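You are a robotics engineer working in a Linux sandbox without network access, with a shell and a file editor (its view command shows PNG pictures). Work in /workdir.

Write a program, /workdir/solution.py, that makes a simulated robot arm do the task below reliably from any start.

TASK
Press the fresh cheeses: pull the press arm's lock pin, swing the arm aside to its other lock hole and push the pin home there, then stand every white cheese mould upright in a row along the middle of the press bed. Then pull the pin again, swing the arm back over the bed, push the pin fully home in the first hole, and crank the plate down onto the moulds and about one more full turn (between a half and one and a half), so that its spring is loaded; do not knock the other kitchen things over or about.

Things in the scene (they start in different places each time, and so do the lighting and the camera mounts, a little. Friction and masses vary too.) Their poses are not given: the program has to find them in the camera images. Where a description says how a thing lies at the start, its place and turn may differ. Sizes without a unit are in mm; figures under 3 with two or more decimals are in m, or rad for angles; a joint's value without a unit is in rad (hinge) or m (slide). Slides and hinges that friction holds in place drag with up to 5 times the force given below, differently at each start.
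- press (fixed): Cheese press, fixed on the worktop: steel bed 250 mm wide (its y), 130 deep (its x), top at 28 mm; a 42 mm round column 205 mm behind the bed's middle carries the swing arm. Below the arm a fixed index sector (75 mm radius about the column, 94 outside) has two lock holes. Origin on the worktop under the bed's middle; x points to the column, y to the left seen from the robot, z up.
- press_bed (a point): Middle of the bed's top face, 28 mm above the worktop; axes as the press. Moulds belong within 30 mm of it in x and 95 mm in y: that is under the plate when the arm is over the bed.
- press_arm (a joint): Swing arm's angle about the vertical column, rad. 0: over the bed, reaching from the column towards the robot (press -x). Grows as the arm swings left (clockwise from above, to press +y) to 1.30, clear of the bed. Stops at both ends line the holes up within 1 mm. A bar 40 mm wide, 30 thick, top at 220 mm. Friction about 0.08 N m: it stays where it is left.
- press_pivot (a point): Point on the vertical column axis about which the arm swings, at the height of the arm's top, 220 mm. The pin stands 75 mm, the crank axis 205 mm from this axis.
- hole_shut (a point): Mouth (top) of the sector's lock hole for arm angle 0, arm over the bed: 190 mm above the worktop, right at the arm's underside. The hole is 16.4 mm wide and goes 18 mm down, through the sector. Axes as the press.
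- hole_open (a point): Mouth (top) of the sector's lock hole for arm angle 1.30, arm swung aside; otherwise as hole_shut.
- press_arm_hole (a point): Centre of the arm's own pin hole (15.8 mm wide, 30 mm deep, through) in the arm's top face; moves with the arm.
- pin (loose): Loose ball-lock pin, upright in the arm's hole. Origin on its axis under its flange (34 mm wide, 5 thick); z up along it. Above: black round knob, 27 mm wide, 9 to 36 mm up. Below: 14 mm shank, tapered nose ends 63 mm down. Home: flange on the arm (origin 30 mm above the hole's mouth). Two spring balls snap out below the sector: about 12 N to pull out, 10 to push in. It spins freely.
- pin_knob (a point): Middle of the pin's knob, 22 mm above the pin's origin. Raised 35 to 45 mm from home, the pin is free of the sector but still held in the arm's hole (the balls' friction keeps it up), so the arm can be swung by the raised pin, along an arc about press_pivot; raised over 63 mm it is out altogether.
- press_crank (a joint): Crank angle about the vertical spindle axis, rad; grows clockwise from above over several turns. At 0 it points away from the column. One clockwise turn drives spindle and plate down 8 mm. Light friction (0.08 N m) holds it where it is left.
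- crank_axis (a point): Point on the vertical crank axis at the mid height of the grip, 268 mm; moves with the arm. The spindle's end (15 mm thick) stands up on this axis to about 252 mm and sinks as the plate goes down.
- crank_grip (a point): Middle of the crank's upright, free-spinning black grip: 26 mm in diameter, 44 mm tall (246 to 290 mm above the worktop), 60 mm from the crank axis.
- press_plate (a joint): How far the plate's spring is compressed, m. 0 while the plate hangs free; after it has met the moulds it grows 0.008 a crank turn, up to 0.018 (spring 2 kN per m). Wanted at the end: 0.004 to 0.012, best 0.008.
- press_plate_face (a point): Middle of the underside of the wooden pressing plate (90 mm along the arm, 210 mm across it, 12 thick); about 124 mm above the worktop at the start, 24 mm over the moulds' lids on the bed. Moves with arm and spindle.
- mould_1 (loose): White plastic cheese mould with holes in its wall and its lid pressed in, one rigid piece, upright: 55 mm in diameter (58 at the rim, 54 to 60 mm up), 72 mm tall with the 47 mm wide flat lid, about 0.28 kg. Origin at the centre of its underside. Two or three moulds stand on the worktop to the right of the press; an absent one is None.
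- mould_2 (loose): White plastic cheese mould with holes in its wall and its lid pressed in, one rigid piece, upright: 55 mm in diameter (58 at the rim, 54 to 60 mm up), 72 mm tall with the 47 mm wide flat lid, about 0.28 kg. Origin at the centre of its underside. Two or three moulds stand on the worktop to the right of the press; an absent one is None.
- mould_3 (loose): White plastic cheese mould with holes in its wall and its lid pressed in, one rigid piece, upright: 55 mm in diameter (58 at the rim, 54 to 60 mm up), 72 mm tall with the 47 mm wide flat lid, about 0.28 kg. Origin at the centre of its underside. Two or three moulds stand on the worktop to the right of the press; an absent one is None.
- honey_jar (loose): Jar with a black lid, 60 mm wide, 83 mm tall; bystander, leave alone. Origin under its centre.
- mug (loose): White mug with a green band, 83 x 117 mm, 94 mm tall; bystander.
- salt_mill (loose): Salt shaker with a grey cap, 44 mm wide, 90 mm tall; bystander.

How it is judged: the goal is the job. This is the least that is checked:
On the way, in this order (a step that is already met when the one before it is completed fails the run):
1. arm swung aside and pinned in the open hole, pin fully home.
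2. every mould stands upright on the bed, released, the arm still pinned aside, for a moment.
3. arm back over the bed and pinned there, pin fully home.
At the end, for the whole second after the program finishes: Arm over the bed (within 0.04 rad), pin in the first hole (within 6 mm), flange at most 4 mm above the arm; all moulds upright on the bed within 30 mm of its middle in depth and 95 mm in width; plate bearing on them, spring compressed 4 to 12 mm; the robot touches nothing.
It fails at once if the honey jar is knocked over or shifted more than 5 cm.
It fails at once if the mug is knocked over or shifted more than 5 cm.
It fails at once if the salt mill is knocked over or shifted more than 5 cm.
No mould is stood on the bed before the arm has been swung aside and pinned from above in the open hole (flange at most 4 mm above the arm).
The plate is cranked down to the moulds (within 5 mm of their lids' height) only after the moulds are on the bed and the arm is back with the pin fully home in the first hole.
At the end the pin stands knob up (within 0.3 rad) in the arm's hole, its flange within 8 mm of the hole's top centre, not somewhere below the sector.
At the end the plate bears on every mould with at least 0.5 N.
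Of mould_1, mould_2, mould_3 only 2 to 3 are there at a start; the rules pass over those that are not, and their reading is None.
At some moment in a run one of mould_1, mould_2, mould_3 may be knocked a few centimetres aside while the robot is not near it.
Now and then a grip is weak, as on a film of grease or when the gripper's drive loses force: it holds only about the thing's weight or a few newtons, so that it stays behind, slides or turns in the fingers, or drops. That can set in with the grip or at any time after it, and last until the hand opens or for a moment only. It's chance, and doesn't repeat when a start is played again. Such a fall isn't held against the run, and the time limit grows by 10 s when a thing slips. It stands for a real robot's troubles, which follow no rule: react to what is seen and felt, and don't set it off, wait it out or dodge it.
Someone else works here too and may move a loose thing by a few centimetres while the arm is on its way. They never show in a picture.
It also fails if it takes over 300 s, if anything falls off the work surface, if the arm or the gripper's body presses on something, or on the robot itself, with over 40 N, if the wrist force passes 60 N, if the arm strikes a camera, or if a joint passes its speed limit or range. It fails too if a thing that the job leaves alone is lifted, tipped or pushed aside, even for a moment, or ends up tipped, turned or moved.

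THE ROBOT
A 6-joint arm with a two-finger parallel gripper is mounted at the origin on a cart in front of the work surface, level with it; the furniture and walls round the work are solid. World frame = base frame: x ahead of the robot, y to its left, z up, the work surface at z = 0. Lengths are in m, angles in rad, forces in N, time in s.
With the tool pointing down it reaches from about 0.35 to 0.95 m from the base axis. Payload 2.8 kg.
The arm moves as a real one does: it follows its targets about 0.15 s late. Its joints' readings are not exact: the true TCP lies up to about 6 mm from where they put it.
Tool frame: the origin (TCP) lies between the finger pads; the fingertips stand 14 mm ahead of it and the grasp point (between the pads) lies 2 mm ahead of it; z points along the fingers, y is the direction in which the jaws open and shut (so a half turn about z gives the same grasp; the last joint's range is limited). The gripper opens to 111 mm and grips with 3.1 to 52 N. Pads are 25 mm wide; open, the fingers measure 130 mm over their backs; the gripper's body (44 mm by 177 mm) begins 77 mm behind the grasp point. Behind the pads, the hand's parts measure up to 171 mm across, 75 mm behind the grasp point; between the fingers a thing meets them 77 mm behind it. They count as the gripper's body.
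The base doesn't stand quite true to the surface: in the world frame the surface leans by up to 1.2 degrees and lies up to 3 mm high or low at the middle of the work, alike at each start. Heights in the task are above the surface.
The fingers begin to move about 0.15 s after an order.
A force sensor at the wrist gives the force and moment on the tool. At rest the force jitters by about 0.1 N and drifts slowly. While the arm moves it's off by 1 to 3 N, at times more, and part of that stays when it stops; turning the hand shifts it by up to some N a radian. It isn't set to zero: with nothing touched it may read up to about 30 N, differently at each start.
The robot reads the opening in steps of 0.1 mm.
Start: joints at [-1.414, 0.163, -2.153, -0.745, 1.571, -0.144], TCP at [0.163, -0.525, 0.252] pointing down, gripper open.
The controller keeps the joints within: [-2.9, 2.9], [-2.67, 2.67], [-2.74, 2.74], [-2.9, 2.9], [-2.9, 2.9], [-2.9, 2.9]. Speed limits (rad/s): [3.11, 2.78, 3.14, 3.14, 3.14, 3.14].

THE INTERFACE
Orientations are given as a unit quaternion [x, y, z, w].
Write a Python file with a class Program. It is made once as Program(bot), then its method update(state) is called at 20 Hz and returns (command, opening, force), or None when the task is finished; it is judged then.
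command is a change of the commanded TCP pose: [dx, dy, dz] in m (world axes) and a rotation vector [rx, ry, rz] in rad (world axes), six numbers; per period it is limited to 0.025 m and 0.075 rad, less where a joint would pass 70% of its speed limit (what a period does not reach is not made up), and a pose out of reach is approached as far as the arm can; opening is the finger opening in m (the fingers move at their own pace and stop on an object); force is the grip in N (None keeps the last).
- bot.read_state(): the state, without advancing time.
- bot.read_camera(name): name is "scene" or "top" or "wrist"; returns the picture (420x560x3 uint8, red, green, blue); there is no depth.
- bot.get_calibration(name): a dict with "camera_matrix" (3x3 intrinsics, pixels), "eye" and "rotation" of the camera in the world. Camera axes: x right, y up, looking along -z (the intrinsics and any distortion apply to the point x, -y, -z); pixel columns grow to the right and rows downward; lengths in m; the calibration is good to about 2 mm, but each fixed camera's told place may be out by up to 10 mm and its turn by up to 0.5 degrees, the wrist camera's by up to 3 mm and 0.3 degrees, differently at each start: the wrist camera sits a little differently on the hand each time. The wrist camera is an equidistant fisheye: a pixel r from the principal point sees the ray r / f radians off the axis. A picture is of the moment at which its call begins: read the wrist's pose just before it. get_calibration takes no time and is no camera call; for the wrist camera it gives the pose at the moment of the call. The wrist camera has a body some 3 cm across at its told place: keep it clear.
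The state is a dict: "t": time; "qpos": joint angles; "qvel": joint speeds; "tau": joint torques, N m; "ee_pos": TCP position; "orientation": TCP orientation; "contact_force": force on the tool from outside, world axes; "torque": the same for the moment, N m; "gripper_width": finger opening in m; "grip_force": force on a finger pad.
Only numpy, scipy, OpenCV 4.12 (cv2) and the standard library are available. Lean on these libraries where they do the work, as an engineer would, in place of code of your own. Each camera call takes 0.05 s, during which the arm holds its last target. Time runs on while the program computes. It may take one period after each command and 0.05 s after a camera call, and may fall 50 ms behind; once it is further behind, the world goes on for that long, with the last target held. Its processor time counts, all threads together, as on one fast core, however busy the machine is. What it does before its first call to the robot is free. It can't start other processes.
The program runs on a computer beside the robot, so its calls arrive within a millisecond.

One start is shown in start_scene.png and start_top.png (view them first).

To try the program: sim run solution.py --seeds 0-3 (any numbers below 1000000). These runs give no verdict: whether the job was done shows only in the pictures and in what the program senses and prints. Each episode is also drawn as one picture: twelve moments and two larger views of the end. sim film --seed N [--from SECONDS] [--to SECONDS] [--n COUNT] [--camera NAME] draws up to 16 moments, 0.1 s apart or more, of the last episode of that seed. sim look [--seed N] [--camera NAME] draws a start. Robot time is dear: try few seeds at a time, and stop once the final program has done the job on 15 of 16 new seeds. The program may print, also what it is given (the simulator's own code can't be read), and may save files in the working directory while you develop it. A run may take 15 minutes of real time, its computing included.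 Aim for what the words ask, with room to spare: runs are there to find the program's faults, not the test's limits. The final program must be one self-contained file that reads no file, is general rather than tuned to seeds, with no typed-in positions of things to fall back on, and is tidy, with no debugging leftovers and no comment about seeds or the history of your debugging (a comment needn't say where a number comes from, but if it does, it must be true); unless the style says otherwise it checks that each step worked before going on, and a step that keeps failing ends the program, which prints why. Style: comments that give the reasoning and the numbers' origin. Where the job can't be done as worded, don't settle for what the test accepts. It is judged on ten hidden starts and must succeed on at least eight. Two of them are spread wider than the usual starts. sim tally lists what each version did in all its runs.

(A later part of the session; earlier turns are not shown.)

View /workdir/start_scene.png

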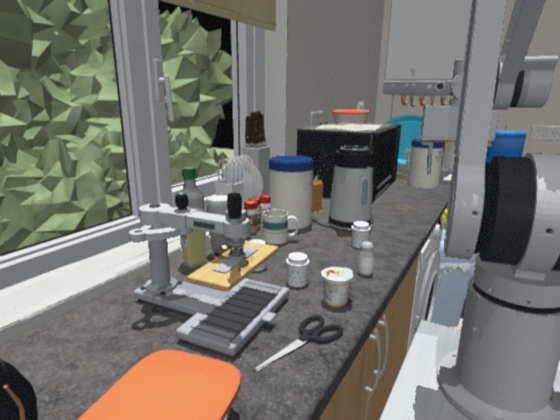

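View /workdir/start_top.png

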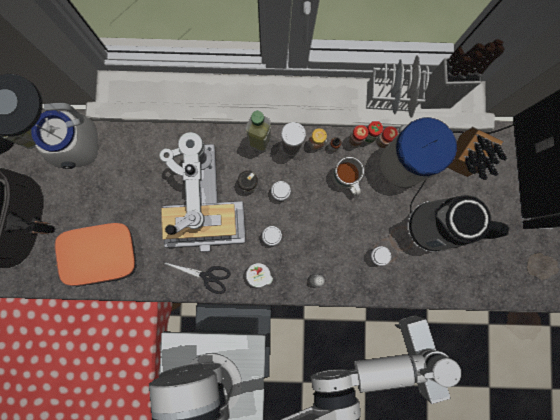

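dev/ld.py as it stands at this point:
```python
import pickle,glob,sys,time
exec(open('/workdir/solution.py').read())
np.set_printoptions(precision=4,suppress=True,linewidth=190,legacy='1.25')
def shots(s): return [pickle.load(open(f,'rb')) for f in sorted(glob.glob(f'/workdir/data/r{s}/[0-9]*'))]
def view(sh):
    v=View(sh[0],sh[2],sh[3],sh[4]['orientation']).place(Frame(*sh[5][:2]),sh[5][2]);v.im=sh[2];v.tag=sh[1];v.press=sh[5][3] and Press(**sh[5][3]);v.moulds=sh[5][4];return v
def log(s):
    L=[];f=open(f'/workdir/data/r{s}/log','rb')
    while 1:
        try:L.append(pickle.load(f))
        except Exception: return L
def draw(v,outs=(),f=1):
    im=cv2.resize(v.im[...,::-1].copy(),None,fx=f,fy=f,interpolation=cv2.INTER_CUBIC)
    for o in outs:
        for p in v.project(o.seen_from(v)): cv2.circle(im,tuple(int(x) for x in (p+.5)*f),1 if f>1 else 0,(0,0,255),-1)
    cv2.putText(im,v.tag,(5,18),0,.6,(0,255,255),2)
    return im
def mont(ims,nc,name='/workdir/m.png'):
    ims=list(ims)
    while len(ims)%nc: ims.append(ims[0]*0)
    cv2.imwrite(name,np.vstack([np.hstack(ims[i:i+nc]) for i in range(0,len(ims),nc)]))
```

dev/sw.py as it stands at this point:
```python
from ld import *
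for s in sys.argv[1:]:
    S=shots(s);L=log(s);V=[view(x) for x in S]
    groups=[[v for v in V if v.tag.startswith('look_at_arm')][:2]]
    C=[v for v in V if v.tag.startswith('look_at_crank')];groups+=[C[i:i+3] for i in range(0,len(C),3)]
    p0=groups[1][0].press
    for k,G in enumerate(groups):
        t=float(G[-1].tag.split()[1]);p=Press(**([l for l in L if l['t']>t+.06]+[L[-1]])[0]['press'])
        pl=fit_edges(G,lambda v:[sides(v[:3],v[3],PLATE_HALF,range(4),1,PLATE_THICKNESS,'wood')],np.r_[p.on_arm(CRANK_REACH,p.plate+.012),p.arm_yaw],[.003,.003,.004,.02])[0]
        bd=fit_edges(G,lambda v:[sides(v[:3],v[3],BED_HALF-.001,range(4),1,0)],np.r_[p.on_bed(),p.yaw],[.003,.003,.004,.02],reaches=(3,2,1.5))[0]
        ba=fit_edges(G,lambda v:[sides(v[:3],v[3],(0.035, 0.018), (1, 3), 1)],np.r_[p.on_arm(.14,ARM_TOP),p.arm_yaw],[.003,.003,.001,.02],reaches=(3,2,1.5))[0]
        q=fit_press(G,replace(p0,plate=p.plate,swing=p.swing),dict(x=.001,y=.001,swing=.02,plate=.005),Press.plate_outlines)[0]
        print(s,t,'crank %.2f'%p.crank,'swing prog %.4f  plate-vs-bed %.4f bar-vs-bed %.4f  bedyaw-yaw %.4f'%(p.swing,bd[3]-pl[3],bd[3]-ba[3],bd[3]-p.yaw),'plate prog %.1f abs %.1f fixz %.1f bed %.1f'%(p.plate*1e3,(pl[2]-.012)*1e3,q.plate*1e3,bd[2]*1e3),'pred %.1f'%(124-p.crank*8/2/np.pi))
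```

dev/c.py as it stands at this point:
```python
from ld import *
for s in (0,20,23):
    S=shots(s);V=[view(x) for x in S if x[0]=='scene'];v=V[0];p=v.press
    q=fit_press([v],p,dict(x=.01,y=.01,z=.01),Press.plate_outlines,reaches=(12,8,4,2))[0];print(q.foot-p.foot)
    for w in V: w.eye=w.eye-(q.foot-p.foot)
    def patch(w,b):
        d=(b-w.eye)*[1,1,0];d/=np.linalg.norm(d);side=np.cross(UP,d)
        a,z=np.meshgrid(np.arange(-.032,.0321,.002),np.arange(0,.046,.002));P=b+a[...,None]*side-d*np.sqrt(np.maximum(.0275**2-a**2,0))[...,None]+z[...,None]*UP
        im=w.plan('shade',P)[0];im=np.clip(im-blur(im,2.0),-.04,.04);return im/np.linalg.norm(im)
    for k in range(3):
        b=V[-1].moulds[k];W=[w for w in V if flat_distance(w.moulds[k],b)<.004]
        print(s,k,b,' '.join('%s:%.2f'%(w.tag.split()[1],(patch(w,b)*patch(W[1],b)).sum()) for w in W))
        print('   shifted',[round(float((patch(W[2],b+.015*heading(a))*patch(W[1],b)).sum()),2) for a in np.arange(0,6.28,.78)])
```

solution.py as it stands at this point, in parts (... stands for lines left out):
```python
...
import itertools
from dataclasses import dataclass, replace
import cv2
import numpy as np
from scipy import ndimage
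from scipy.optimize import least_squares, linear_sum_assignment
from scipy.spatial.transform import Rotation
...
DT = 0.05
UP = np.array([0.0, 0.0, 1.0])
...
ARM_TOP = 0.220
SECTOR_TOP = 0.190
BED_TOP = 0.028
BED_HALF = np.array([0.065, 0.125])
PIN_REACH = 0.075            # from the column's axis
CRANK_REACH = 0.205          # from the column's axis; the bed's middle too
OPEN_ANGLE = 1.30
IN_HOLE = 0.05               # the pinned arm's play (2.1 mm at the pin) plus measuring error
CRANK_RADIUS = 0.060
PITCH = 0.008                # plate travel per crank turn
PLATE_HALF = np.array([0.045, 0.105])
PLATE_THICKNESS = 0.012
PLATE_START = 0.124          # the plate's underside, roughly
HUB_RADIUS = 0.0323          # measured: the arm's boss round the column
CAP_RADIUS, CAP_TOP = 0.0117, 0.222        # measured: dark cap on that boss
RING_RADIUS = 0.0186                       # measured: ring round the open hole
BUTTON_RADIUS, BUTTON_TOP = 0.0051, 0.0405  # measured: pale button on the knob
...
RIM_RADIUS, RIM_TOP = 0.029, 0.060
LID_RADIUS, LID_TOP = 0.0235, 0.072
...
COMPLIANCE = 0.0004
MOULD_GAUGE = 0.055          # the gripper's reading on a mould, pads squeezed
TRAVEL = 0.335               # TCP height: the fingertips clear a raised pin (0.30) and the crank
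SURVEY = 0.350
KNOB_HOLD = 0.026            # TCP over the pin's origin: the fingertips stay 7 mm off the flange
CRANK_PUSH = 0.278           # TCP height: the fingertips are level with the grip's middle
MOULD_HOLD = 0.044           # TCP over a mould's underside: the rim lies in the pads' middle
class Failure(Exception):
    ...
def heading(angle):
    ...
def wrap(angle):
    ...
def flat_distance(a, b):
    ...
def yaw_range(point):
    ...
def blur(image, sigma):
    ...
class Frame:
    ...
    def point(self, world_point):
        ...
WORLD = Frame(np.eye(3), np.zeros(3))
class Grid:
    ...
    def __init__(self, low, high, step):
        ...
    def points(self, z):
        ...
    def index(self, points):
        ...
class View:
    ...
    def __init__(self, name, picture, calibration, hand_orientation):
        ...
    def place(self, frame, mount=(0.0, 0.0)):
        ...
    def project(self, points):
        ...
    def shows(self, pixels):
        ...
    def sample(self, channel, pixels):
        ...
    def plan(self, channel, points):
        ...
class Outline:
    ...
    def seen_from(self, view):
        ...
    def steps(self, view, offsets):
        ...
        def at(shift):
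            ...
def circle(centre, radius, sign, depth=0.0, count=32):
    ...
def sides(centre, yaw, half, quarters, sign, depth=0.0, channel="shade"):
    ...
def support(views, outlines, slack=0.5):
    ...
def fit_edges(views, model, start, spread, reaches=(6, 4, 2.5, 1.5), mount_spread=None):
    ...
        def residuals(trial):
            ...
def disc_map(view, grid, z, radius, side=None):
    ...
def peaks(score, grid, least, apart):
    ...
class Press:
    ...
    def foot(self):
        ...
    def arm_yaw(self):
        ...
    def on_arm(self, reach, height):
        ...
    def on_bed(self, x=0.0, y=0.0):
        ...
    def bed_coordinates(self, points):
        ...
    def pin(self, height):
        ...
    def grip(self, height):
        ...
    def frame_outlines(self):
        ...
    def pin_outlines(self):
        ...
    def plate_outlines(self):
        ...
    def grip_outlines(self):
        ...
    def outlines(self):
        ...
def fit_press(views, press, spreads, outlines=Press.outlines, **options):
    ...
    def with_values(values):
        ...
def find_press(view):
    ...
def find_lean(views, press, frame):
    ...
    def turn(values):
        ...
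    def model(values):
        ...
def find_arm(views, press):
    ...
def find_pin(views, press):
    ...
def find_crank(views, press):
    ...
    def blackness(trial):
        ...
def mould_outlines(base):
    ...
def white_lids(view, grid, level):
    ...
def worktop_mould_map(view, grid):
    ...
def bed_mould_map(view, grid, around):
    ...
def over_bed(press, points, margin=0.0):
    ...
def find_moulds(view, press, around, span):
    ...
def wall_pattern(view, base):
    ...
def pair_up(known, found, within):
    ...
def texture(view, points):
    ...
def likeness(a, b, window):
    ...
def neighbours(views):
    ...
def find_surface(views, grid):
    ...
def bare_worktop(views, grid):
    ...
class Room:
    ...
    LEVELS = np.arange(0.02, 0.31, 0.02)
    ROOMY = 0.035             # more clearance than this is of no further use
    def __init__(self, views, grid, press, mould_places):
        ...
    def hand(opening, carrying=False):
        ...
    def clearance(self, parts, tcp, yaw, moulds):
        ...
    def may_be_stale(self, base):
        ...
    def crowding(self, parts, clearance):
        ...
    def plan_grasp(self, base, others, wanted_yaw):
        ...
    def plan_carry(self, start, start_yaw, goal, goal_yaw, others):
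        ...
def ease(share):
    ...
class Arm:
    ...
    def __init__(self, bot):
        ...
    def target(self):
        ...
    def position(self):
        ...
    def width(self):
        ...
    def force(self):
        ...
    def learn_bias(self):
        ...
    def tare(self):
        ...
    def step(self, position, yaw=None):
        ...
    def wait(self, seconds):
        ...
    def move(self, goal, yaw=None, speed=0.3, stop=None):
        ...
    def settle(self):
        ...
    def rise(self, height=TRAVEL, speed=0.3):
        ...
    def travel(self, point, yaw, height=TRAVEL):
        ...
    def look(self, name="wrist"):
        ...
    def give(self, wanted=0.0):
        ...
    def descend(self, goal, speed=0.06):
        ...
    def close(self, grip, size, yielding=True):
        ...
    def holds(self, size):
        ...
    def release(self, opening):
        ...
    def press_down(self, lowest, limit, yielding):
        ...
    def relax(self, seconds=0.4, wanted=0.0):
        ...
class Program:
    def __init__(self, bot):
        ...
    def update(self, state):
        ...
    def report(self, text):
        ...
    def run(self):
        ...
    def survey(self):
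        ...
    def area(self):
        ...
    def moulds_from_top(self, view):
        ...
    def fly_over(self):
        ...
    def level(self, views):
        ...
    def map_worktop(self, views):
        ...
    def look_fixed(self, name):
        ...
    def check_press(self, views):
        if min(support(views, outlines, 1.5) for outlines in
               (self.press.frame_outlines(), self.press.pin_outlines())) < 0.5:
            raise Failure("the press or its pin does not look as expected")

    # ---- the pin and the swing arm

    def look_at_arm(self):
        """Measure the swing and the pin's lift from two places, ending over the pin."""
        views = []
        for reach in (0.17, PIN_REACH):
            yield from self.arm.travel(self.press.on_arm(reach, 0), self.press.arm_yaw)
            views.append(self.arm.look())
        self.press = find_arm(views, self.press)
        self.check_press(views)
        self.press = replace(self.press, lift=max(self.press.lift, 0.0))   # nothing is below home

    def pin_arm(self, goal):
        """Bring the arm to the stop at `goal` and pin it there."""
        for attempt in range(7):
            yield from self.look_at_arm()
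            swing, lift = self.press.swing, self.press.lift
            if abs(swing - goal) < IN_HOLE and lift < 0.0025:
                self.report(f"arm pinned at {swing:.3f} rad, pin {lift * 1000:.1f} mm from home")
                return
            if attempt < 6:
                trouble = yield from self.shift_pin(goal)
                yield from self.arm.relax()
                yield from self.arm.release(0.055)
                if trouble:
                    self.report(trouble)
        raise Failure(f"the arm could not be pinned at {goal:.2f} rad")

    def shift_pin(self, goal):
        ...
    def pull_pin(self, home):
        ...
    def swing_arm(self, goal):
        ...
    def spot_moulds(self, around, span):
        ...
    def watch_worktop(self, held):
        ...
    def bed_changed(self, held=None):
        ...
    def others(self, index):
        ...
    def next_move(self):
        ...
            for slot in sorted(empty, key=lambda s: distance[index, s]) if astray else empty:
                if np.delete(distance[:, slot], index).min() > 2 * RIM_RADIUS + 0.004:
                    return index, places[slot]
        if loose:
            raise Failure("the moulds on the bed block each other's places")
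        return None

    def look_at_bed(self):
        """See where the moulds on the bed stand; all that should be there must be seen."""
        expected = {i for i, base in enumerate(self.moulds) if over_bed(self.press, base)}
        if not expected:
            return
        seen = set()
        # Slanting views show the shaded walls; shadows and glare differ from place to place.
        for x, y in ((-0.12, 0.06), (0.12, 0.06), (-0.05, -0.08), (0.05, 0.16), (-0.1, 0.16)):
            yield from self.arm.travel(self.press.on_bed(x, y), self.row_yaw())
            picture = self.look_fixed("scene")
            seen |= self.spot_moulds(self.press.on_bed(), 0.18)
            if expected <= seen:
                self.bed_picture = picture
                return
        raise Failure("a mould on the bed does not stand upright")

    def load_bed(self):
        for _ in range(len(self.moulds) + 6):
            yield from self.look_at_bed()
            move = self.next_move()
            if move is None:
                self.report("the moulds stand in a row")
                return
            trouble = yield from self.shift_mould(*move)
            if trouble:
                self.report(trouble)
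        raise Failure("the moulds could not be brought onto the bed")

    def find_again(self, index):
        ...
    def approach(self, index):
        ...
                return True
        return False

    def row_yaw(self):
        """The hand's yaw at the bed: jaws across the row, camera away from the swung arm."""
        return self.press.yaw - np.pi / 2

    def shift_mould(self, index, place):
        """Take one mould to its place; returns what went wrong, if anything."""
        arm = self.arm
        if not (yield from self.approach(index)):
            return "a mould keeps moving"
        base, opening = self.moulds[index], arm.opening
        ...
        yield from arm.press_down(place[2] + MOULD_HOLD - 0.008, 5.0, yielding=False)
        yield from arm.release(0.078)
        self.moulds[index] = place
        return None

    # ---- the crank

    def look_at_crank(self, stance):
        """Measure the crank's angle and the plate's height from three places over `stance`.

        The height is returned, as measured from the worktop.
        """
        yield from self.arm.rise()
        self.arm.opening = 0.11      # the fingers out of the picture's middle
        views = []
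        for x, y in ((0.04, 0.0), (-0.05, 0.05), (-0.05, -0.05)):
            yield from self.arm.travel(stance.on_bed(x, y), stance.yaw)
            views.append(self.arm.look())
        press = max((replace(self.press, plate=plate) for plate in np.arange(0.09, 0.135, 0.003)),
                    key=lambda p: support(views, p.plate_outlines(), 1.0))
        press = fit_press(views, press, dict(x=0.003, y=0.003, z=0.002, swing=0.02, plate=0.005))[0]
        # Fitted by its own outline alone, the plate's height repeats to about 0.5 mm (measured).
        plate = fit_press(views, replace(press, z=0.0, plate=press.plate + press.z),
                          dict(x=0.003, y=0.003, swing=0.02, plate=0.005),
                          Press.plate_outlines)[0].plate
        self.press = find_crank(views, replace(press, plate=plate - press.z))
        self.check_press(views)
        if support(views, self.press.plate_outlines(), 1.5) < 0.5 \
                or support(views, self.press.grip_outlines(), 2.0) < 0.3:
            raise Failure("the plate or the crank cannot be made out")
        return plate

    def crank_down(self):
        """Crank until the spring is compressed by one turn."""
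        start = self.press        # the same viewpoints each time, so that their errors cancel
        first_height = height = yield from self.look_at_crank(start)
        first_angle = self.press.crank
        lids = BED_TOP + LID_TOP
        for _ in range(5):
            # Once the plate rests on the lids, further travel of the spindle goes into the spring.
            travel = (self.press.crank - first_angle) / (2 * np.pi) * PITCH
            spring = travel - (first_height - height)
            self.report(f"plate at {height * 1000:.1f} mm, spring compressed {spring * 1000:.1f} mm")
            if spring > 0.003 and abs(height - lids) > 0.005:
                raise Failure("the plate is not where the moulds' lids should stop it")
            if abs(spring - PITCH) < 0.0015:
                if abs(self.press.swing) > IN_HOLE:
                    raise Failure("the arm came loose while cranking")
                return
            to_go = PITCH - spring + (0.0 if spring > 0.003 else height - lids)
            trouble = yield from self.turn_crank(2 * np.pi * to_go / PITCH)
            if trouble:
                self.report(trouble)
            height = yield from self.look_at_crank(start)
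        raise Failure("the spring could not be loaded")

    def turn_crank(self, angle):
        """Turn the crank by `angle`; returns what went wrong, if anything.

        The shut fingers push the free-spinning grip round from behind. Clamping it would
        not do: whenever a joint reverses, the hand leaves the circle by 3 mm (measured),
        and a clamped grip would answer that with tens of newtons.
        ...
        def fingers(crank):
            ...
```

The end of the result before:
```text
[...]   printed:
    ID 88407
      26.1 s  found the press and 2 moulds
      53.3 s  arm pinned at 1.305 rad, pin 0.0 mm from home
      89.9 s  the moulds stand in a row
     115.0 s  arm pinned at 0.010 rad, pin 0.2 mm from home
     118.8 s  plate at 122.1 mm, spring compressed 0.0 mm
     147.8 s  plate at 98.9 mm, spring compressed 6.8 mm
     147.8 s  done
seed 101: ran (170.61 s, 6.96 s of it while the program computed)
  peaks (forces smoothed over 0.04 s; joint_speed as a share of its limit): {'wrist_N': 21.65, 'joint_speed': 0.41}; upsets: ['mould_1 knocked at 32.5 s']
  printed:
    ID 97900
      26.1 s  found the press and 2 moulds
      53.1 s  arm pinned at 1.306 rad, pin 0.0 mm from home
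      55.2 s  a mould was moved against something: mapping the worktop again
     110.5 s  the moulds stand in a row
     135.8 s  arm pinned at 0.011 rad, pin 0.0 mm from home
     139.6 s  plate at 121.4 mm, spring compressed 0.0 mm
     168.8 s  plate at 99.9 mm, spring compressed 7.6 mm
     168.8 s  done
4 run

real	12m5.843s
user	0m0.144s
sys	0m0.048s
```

```bash
cd /workdir; cat > dev/audit.py <<'E'
from ld import *
rows=[]
for s in sys.argv[1:]:
    S=shots(s);L=log(s);a,b,c=view(S[0]),view(S[-2]),view(S[-1])
    p=Press(**L[-1]['press']);y=Press(**[l for l in L if l['press'] and l['t']>27][0]['press']).on_bed()[1]
    crop=lambda v:cv2.resize(v.im[105:315,140:460,::-1].copy(),(480,315),interpolation=cv2.INTER_CUBIC)
    A,B=crop(a),crop(b);B=cv2.convertScaleAbs(B,alpha=A[:,250:].mean()/B[:,250:].mean())
    q=c.project(p.on_bed(.05)+.1*UP).astype(int);C=cv2.resize(c.im[max(q[1]-95,0):max(q[1]-95,0)+190,q[0]-90:q[0]+170,::-1].copy(),(431,315),interpolation=cv2.INTER_CUBIC)
    D=np.load(f'data/r{s}/room.npy').astype(np.float32);g=Grid((0.2,y-.85),(.88,y+.1),.0025)
    M=cv2.cvtColor((np.clip(D[2]/.035,0,1)*130+60*(D[2]>0)+60*(D[8]>0)).astype(np.uint8),8)
    ix=lambda P:tuple(g.index(P)[::-1].astype(int).tolist())
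    for l0,l in zip(L,L[1:]):
        if 'shift_mould' in l['w'] and .05<l['width']<.058 and l['gf']>1: cv2.circle(M,ix(l['pos']),1,(255,0,0) if l['pos'][2]<.13 else (0,160,0) if l['pos'][2]<.2 else (0,0,255),-1)
        if 'shift_mould' in l['w'] and 'close' in l['w'] and 'close' not in l0['w']:
            P=Room.hand(l0['opening']);Cc=l['pos']+P[:,:1]*heading(l['yaw'])+P[:,1:2]*heading(l['yaw']-np.pi/2)
            for cc,pp in list(zip(Cc,P))[:-1]: cv2.circle(M,ix(cc),int(pp[3]/.0025),(0,0,255))
    M=cv2.resize(M[::-1,::-1],(440,315));cv2.putText(A,s,(5,20),0,.7,(0,255,255),2)
    rows.append(np.hstack([A,B,C,M]))
    print(s,'bed coords mm',[(p.bed_coordinates(m)*1e3).round(0).tolist() for m in L[-1]['moulds']],'swing %.3f'%p.swing,'crank0 %.2f'%[l for l in L if 'turn_crank' in l['w']][0]['press']['crank'] if any('turn_crank' in l['w'] for l in L) else '')
cv2.imwrite('m.png',np.vstack(rows))
E
python3 dev/audit.py 6 24 100 101; python3 dev/sw.py 6 24 100 101
```

View /workdir/m.png

```text
6 bed coords mm [[-0.0, -46.0], [-1.0, 44.0]] swing 0.034 crank0 0.69
24 bed coords mm [[2.0, -5.0], [1.0, 68.0], [2.0, -77.0]] swing 0.032 crank0 0.99
100 bed coords mm [[-0.0, 43.0], [-1.0, -47.0]] swing 0.034 crank0 0.76
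101 bed coords mm [[-0.0, 45.0], [0.0, -46.0]] swing 0.034 crank0 1.88
6 32.7 crank 0.00 swing prog 0.0013  plate-vs-bed -0.0008 bar-vs-bed 0.0232  bedyaw-yaw 0.0006 plate prog 122.7 abs 123.7 fixz 122.7 bed 27.0 pred 124.0
6 140.9 crank 0.69 swing prog 0.0135  plate-vs-bed 0.0102 bar-vs-bed 0.0119  bedyaw-yaw -0.0011 plate prog 122.7 abs 123.4 fixz 122.3 bed 25.9 pred 123.1
6 171.0 crank 25.14 swing prog 0.0339  plate-vs-bed 0.0311 bar-vs-bed 0.0354  bedyaw-yaw 0.0008 plate prog 99.2 abs 100.0 fixz 99.0 bed 26.4 pred 92.0
24 33.5 crank 0.00 swing prog -0.0020  plate-vs-bed -0.0019 bar-vs-bed 0.0032  bedyaw-yaw -0.0001 plate prog 123.3 abs 122.6 fixz 123.2 bed 26.5 pred 124.0
24 172.2 crank 0.99 swing prog 0.0088  plate-vs-bed 0.0082 bar-vs-bed 0.0063  bedyaw-yaw -0.0006 plate prog 123.2 abs 122.7 fixz 123.3 bed 25.6 pred 122.7
24 201.7 crank 24.91 swing prog 0.0316  plate-vs-bed 0.0334 bar-vs-bed 0.0284  bedyaw-yaw 0.0032 plate prog 100.3 abs 99.9 fixz 100.5 bed 26.2 pred 92.3
100 30.9 crank 0.00 swing prog 0.0008  plate-vs-bed 0.0008 bar-vs-bed -0.0011  bedyaw-yaw 0.0005 plate prog 120.9 abs 122.3 fixz 121.1 bed 26.3 pred 124.0
100 118.8 crank 0.76 swing prog 0.0088  plate-vs-bed 0.0082 bar-vs-bed 0.0084  bedyaw-yaw -0.0010 plate prog 121.4 abs 122.1 fixz 120.9 bed 25.6 pred 123.0
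100 147.8 crank 24.32 swing prog 0.0342  plate-vs-bed 0.0337 bar-vs-bed 0.0345  bedyaw-yaw -0.0001 plate prog 97.5 abs 98.9 fixz 97.7 bed 25.3 pred 93.0
101 31.0 crank 0.00 swing prog 0.0002  plate-vs-bed -0.0033 bar-vs-bed 0.0097  bedyaw-yaw -0.0017 plate prog 120.8 abs 122.0 fixz 120.6 bed 27.8 pred 124.0
101 139.6 crank 1.88 swing prog 0.0108  plate-vs-bed 0.0070 bar-vs-bed -0.0070  bedyaw-yaw -0.0034 plate prog 120.2 abs 121.4 fixz 120.0 bed 25.7 pred 121.6
101 168.8 crank 24.75 swing prog 0.0341  plate-vs-bed 0.0313 bar-vs-bed 0.0211  bedyaw-yaw -0.0013 plate prog 98.9 abs 99.9 fixz 98.5 bed 26.5 pred 92.5
```

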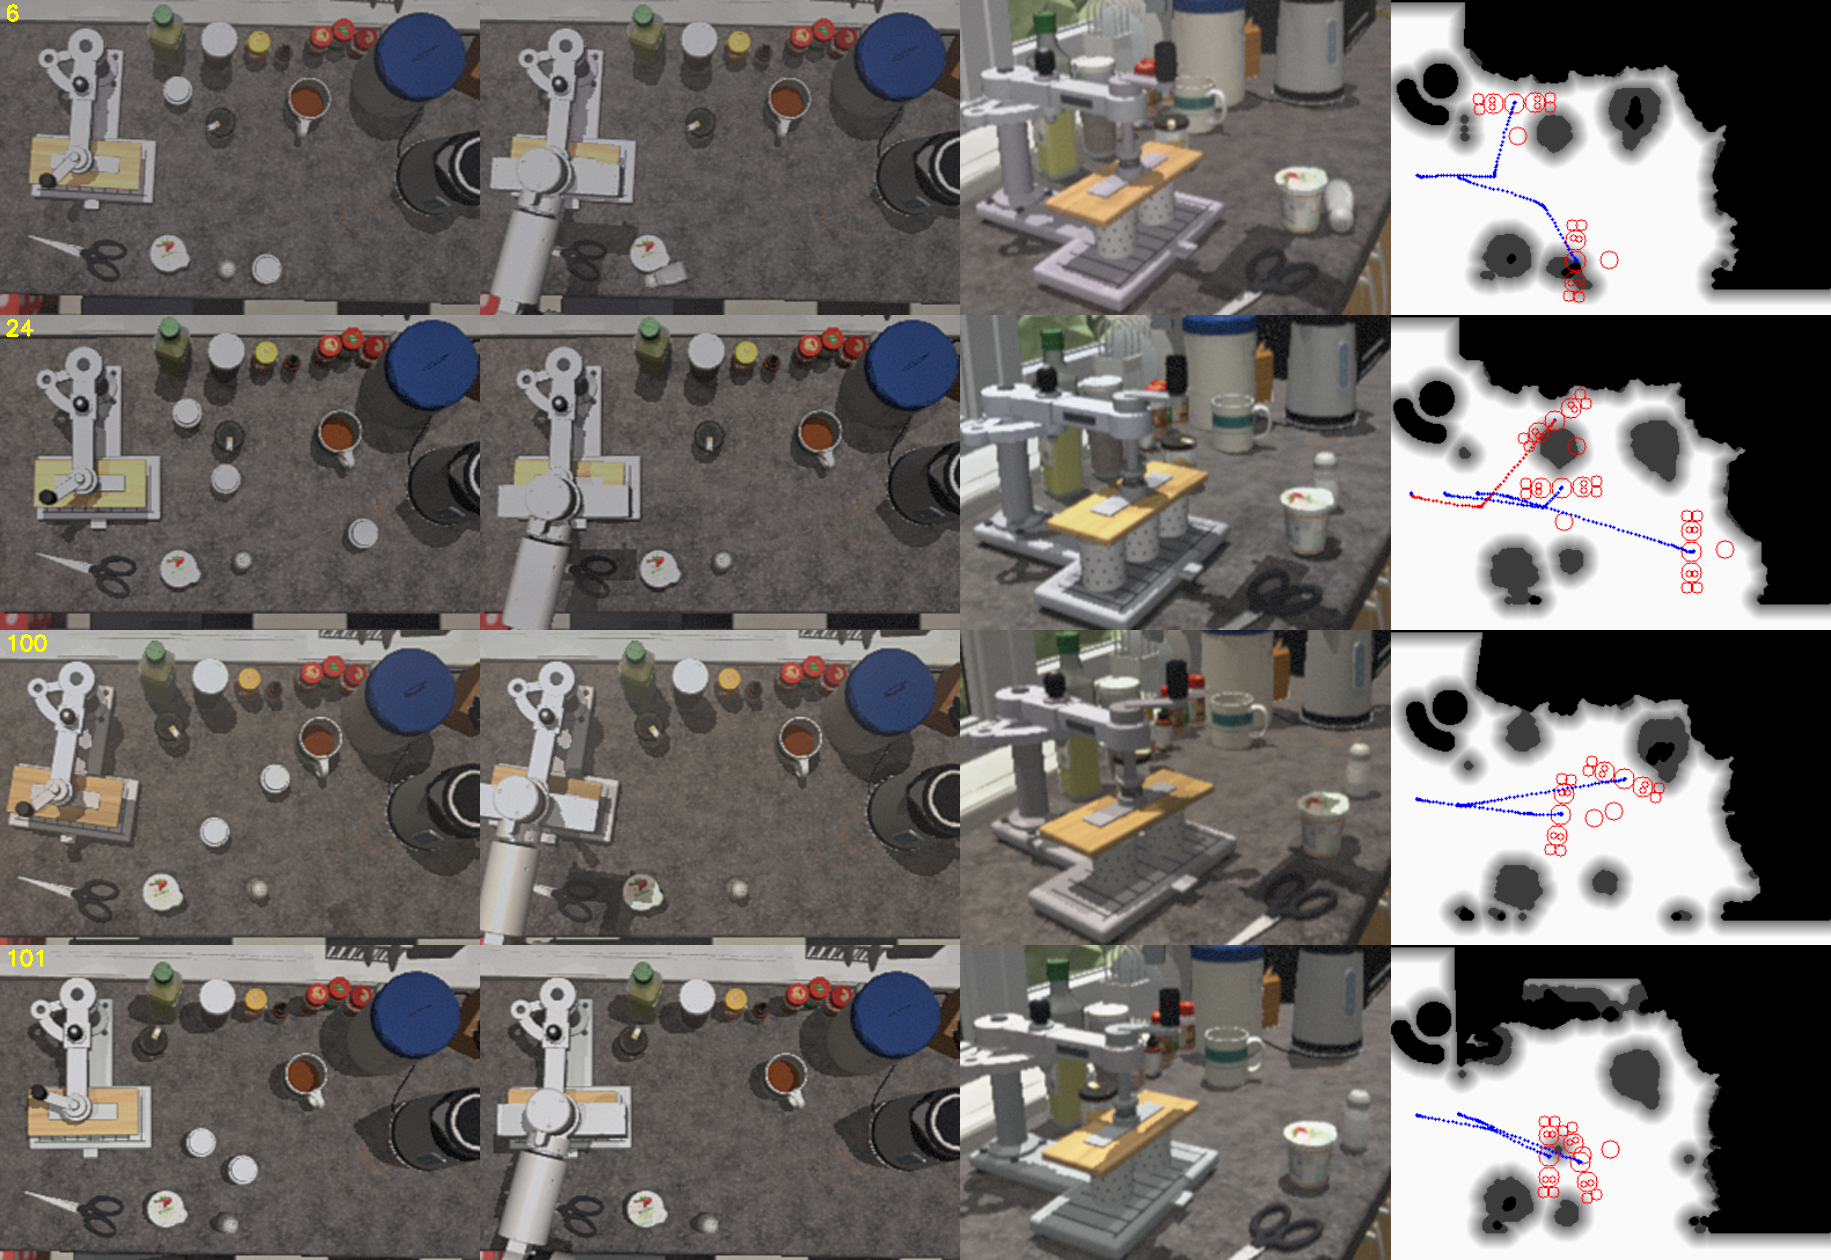

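```bash
cd /workdir; cat > dev/det.py <<'E'
from ld import *
for s in sys.argv[1:]:
    S=shots(s);L=log(s);T={'w':[],'b':[]};Fp={'w':[],'b':[]};sup=[]
    for k,x in enumerate(S):
        if not x[1].startswith('spot'): continue
        v=view(x);t=x[4]['t'];l=[l for l in L if l['t']>t+.04][0];w=[l for l in L if l['t']<=t][-1]['w']
        tcp=l['pos'];around=v.press.on_bed() if 'look_at_bed' in w else tcp*[1,1,0];span=.18 if 'look_at_bed' in w else .12
        g=Grid(around-span-.04,around+span+.04,.002);bed=over_bed(v.press,g.points(0))
        for key,sc,ap in (('w',worktop_mould_map(v,g)*~bed,.03),('b',bed_mould_map(v,g,around)*bed,.04)):
            for a,b in peaks(sc,g,.3,ap):
                true=flat_distance(np.array(l['moulds']),b).min()<.008
                if true and (key=='b' and 'look_at_bed' not in w or key=='w' and flat_distance(b,tcp)>.06): continue
                (T if true else Fp)[key].append((round(float(a),2),round(t),*b[:2].round(2)))
    print(s,'true w',sorted(T['w'])[:2],'b',[x[0] for x in sorted(T['b'])],'\n   false w',sorted(Fp['w'])[-2:],'b',sorted(Fp['b'])[-3:])
    V=[view(x) for x in S];ref=None;o=[]
    for i,v in enumerate(V):
        if v.tag.startswith('look_at_arm') and V[i-1].tag.startswith('look_at_arm') and not (i+1<len(V) and V[i+1].tag.startswith('look_at_arm')):
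            p=Press(**[l for l in L if l['t']>S[i][4]['t']+.04][0]['press']);o.append([round(float(support(V[i-1:i+1],q,1.5)),2) for q in (p.frame_outlines(),p.pin_outlines())])
    p=Press(**L[-1]['press']);C=[v for v in V if v.tag.startswith('look_at_crank')][-3:]
    print('   support',o,C and [round(float(support(C,q,1.5)),2) for q in (p.frame_outlines(),p.pin_outlines(),p.plate_outlines(),p.grip_outlines())])
    sc=[(i,v) for i,v in enumerate(V) if S[i][0]=='scene'];v0=sc[0][1];v0.place(Frame(*S[-1][5][:2]));p0=sc[1][1].press
    e=fit_press([v0],replace(p0,swing=0,plate=.124),dict(x=.006,y=.006,z=.006),Press.plate_outlines,reaches=(12,8,4,2))[0].foot-p0.foot;o=[]
    for i,v in sc[1:-1]:
        v.eye=v.eye-e
        if V[i+1].tag.startswith('spot') and abs(S[i+1][4]['t']-S[i][4]['t'])<.2: ref=v
        elif ref: o.append([round(float(wall_pattern(v,b)@wall_pattern(ref,b)),2) for b in v.moulds if over_bed(p0,b)])
    print('   scene',e.round(3),o)
E
python3 dev/det.py 6 24 100 101
```

```text
6 true w [(0.89, 60, 0.66, -0.15), (0.89, 97, 0.32, -0.28)] b [] 
   false w [(0.65, 98, 0.24, -0.32), (0.76, 99, 0.21, -0.37)] b [(0.38, 112, 0.51, -0.04)]
   support [[0.86, 1.0], [0.93, 1.0], [0.93, 1.0], [0.9, 1.0]] [0.93, 1.0, 0.88, 0.91]
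   scene [ 0.02  -0.008 -0.   ] [[1.0], [0.68, 0.47]]
24 true w [(0.87, 86, 0.65, -0.21), (0.87, 108, 0.51, -0.23)] b [] 
   false w [(0.61, 125, 0.35, -0.43), (0.74, 129, 0.26, -0.57)] b [(0.35, 143, 0.5, -0.05)]
   support [[0.81, 1.0], [0.93, 1.0], [0.93, 1.0], [0.9, 1.0]] [0.93, 1.0, 0.88, 0.98]
   scene [0.007 0.006 0.002] [[0.97], [0.99, 0.97], [0.41, 0.49, 0.49]]
100 true w [(0.84, 59, 0.48, -0.23), (0.85, 76, 0.56, -0.36)] b [] 
   false w [(0.5, 76, 0.47, -0.32), (0.53, 76, 0.54, -0.47)] b []
   support [[0.84, 1.0], [0.94, 1.0], [0.94, 1.0], [0.91, 1.0]] [0.94, 1.0, 0.84, 0.93]
   scene [ 0.016 -0.013  0.003] [[0.97], [0.63, 0.23]]
101 true w [(0.92, 79, 0.42, -0.22), (0.93, 55, 0.42, -0.22)] b [] 
   false w [(0.63, 96, 0.3, -0.27), (0.67, 80, 0.3, -0.27)] b []
   support [[0.83, 1.0], [0.93, 1.0], [0.93, 1.0], [0.9, 1.0]] [0.93, 1.0, 0.87, 0.93]
   scene [ 0.023 -0.003 -0.006] [[0.99], [0.65, 0.77]]
```

```bash
cd /workdir; sed -i "s/w=\[l for l in L if l\['t'\]<=t\]\[-1\]\['w'\]/w=[l for l in L if l['t']<=t-.11][-1]['w']/" dev/det.py; python3 dev/det.py 6 24 100 101 | grep -v -e support -e scene; cat > dev/c.py <<'E'
from ld import *
rows=[]
for s in (6,24,100,101):
    S=shots(s);V=[view(x) for x in S if x[0]=='scene'];v=V[0];v.place(Frame(*S[-1][5][:2]));p=[view(x) for x in S if x[1].startswith('look_at_arm')][0].press
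    q=fit_press([v],p,dict(x=.006,y=.006,z=.006),Press.plate_outlines,reaches=(12,8,4,2))[0];print(q.foot-p.foot)
    for w in V: w.eye=w.eye-(q.foot-p.foot)
    a,b=V[-3],V[-2];print([round(float(wall_pattern(a,m)@wall_pattern(b,m)),2) for m in b.moulds])
    c=(a.project(p.on_bed()+.05*UP)*5).astype(int);cr=lambda im:im[c[1]-200:c[1]+200,c[0]-300:c[0]+300]
    o=[circle(m,.0275,1) for m in b.moulds]
    rows.append(np.hstack([cr(draw(v,p.plate_outlines(),5)),cr(draw(a,o,5)),cr(draw(b,o,5))]))
cv2.imwrite('m.png',np.vstack(rows))
E
python3 dev/c.py
```

View /workdir/m.png

```text
6 true w [(0.89, 60, 0.66, -0.15), (0.89, 97, 0.32, -0.28)] b [0.63, 0.67, 0.67] 
   false w [(0.65, 98, 0.24, -0.32), (0.76, 99, 0.21, -0.37)] b []
24 true w [(0.87, 86, 0.65, -0.21), (0.87, 108, 0.51, -0.23)] b [0.61, 0.61, 0.62, 0.65, 0.65, 0.65] 
   false w [(0.61, 125, 0.35, -0.43), (0.74, 129, 0.26, -0.57)] b []
100 true w [(0.84, 59, 0.48, -0.23), (0.85, 76, 0.56, -0.36)] b [0.75, 0.76, 0.76] 
   false w [(0.5, 76, 0.47, -0.32), (0.53, 76, 0.54, -0.47)] b []
101 true w [(0.92, 79, 0.42, -0.22), (0.93, 55, 0.42, -0.22)] b [0.78, 0.81, 0.81] 
   false w [(0.63, 96, 0.3, -0.27), (0.67, 80, 0.3, -0.27)] b []
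[ 0.0196 -0.0093  0.0012]
[0.66, 0.44]
[0.0088 0.0052 0.0042]
[0.4, 0.51, 0.48]
[ 0.0155 -0.0134  0.0065]
[0.69, 0.3]
[ 0.0226 -0.0036 -0.0029]
[0.67, 0.79]
```

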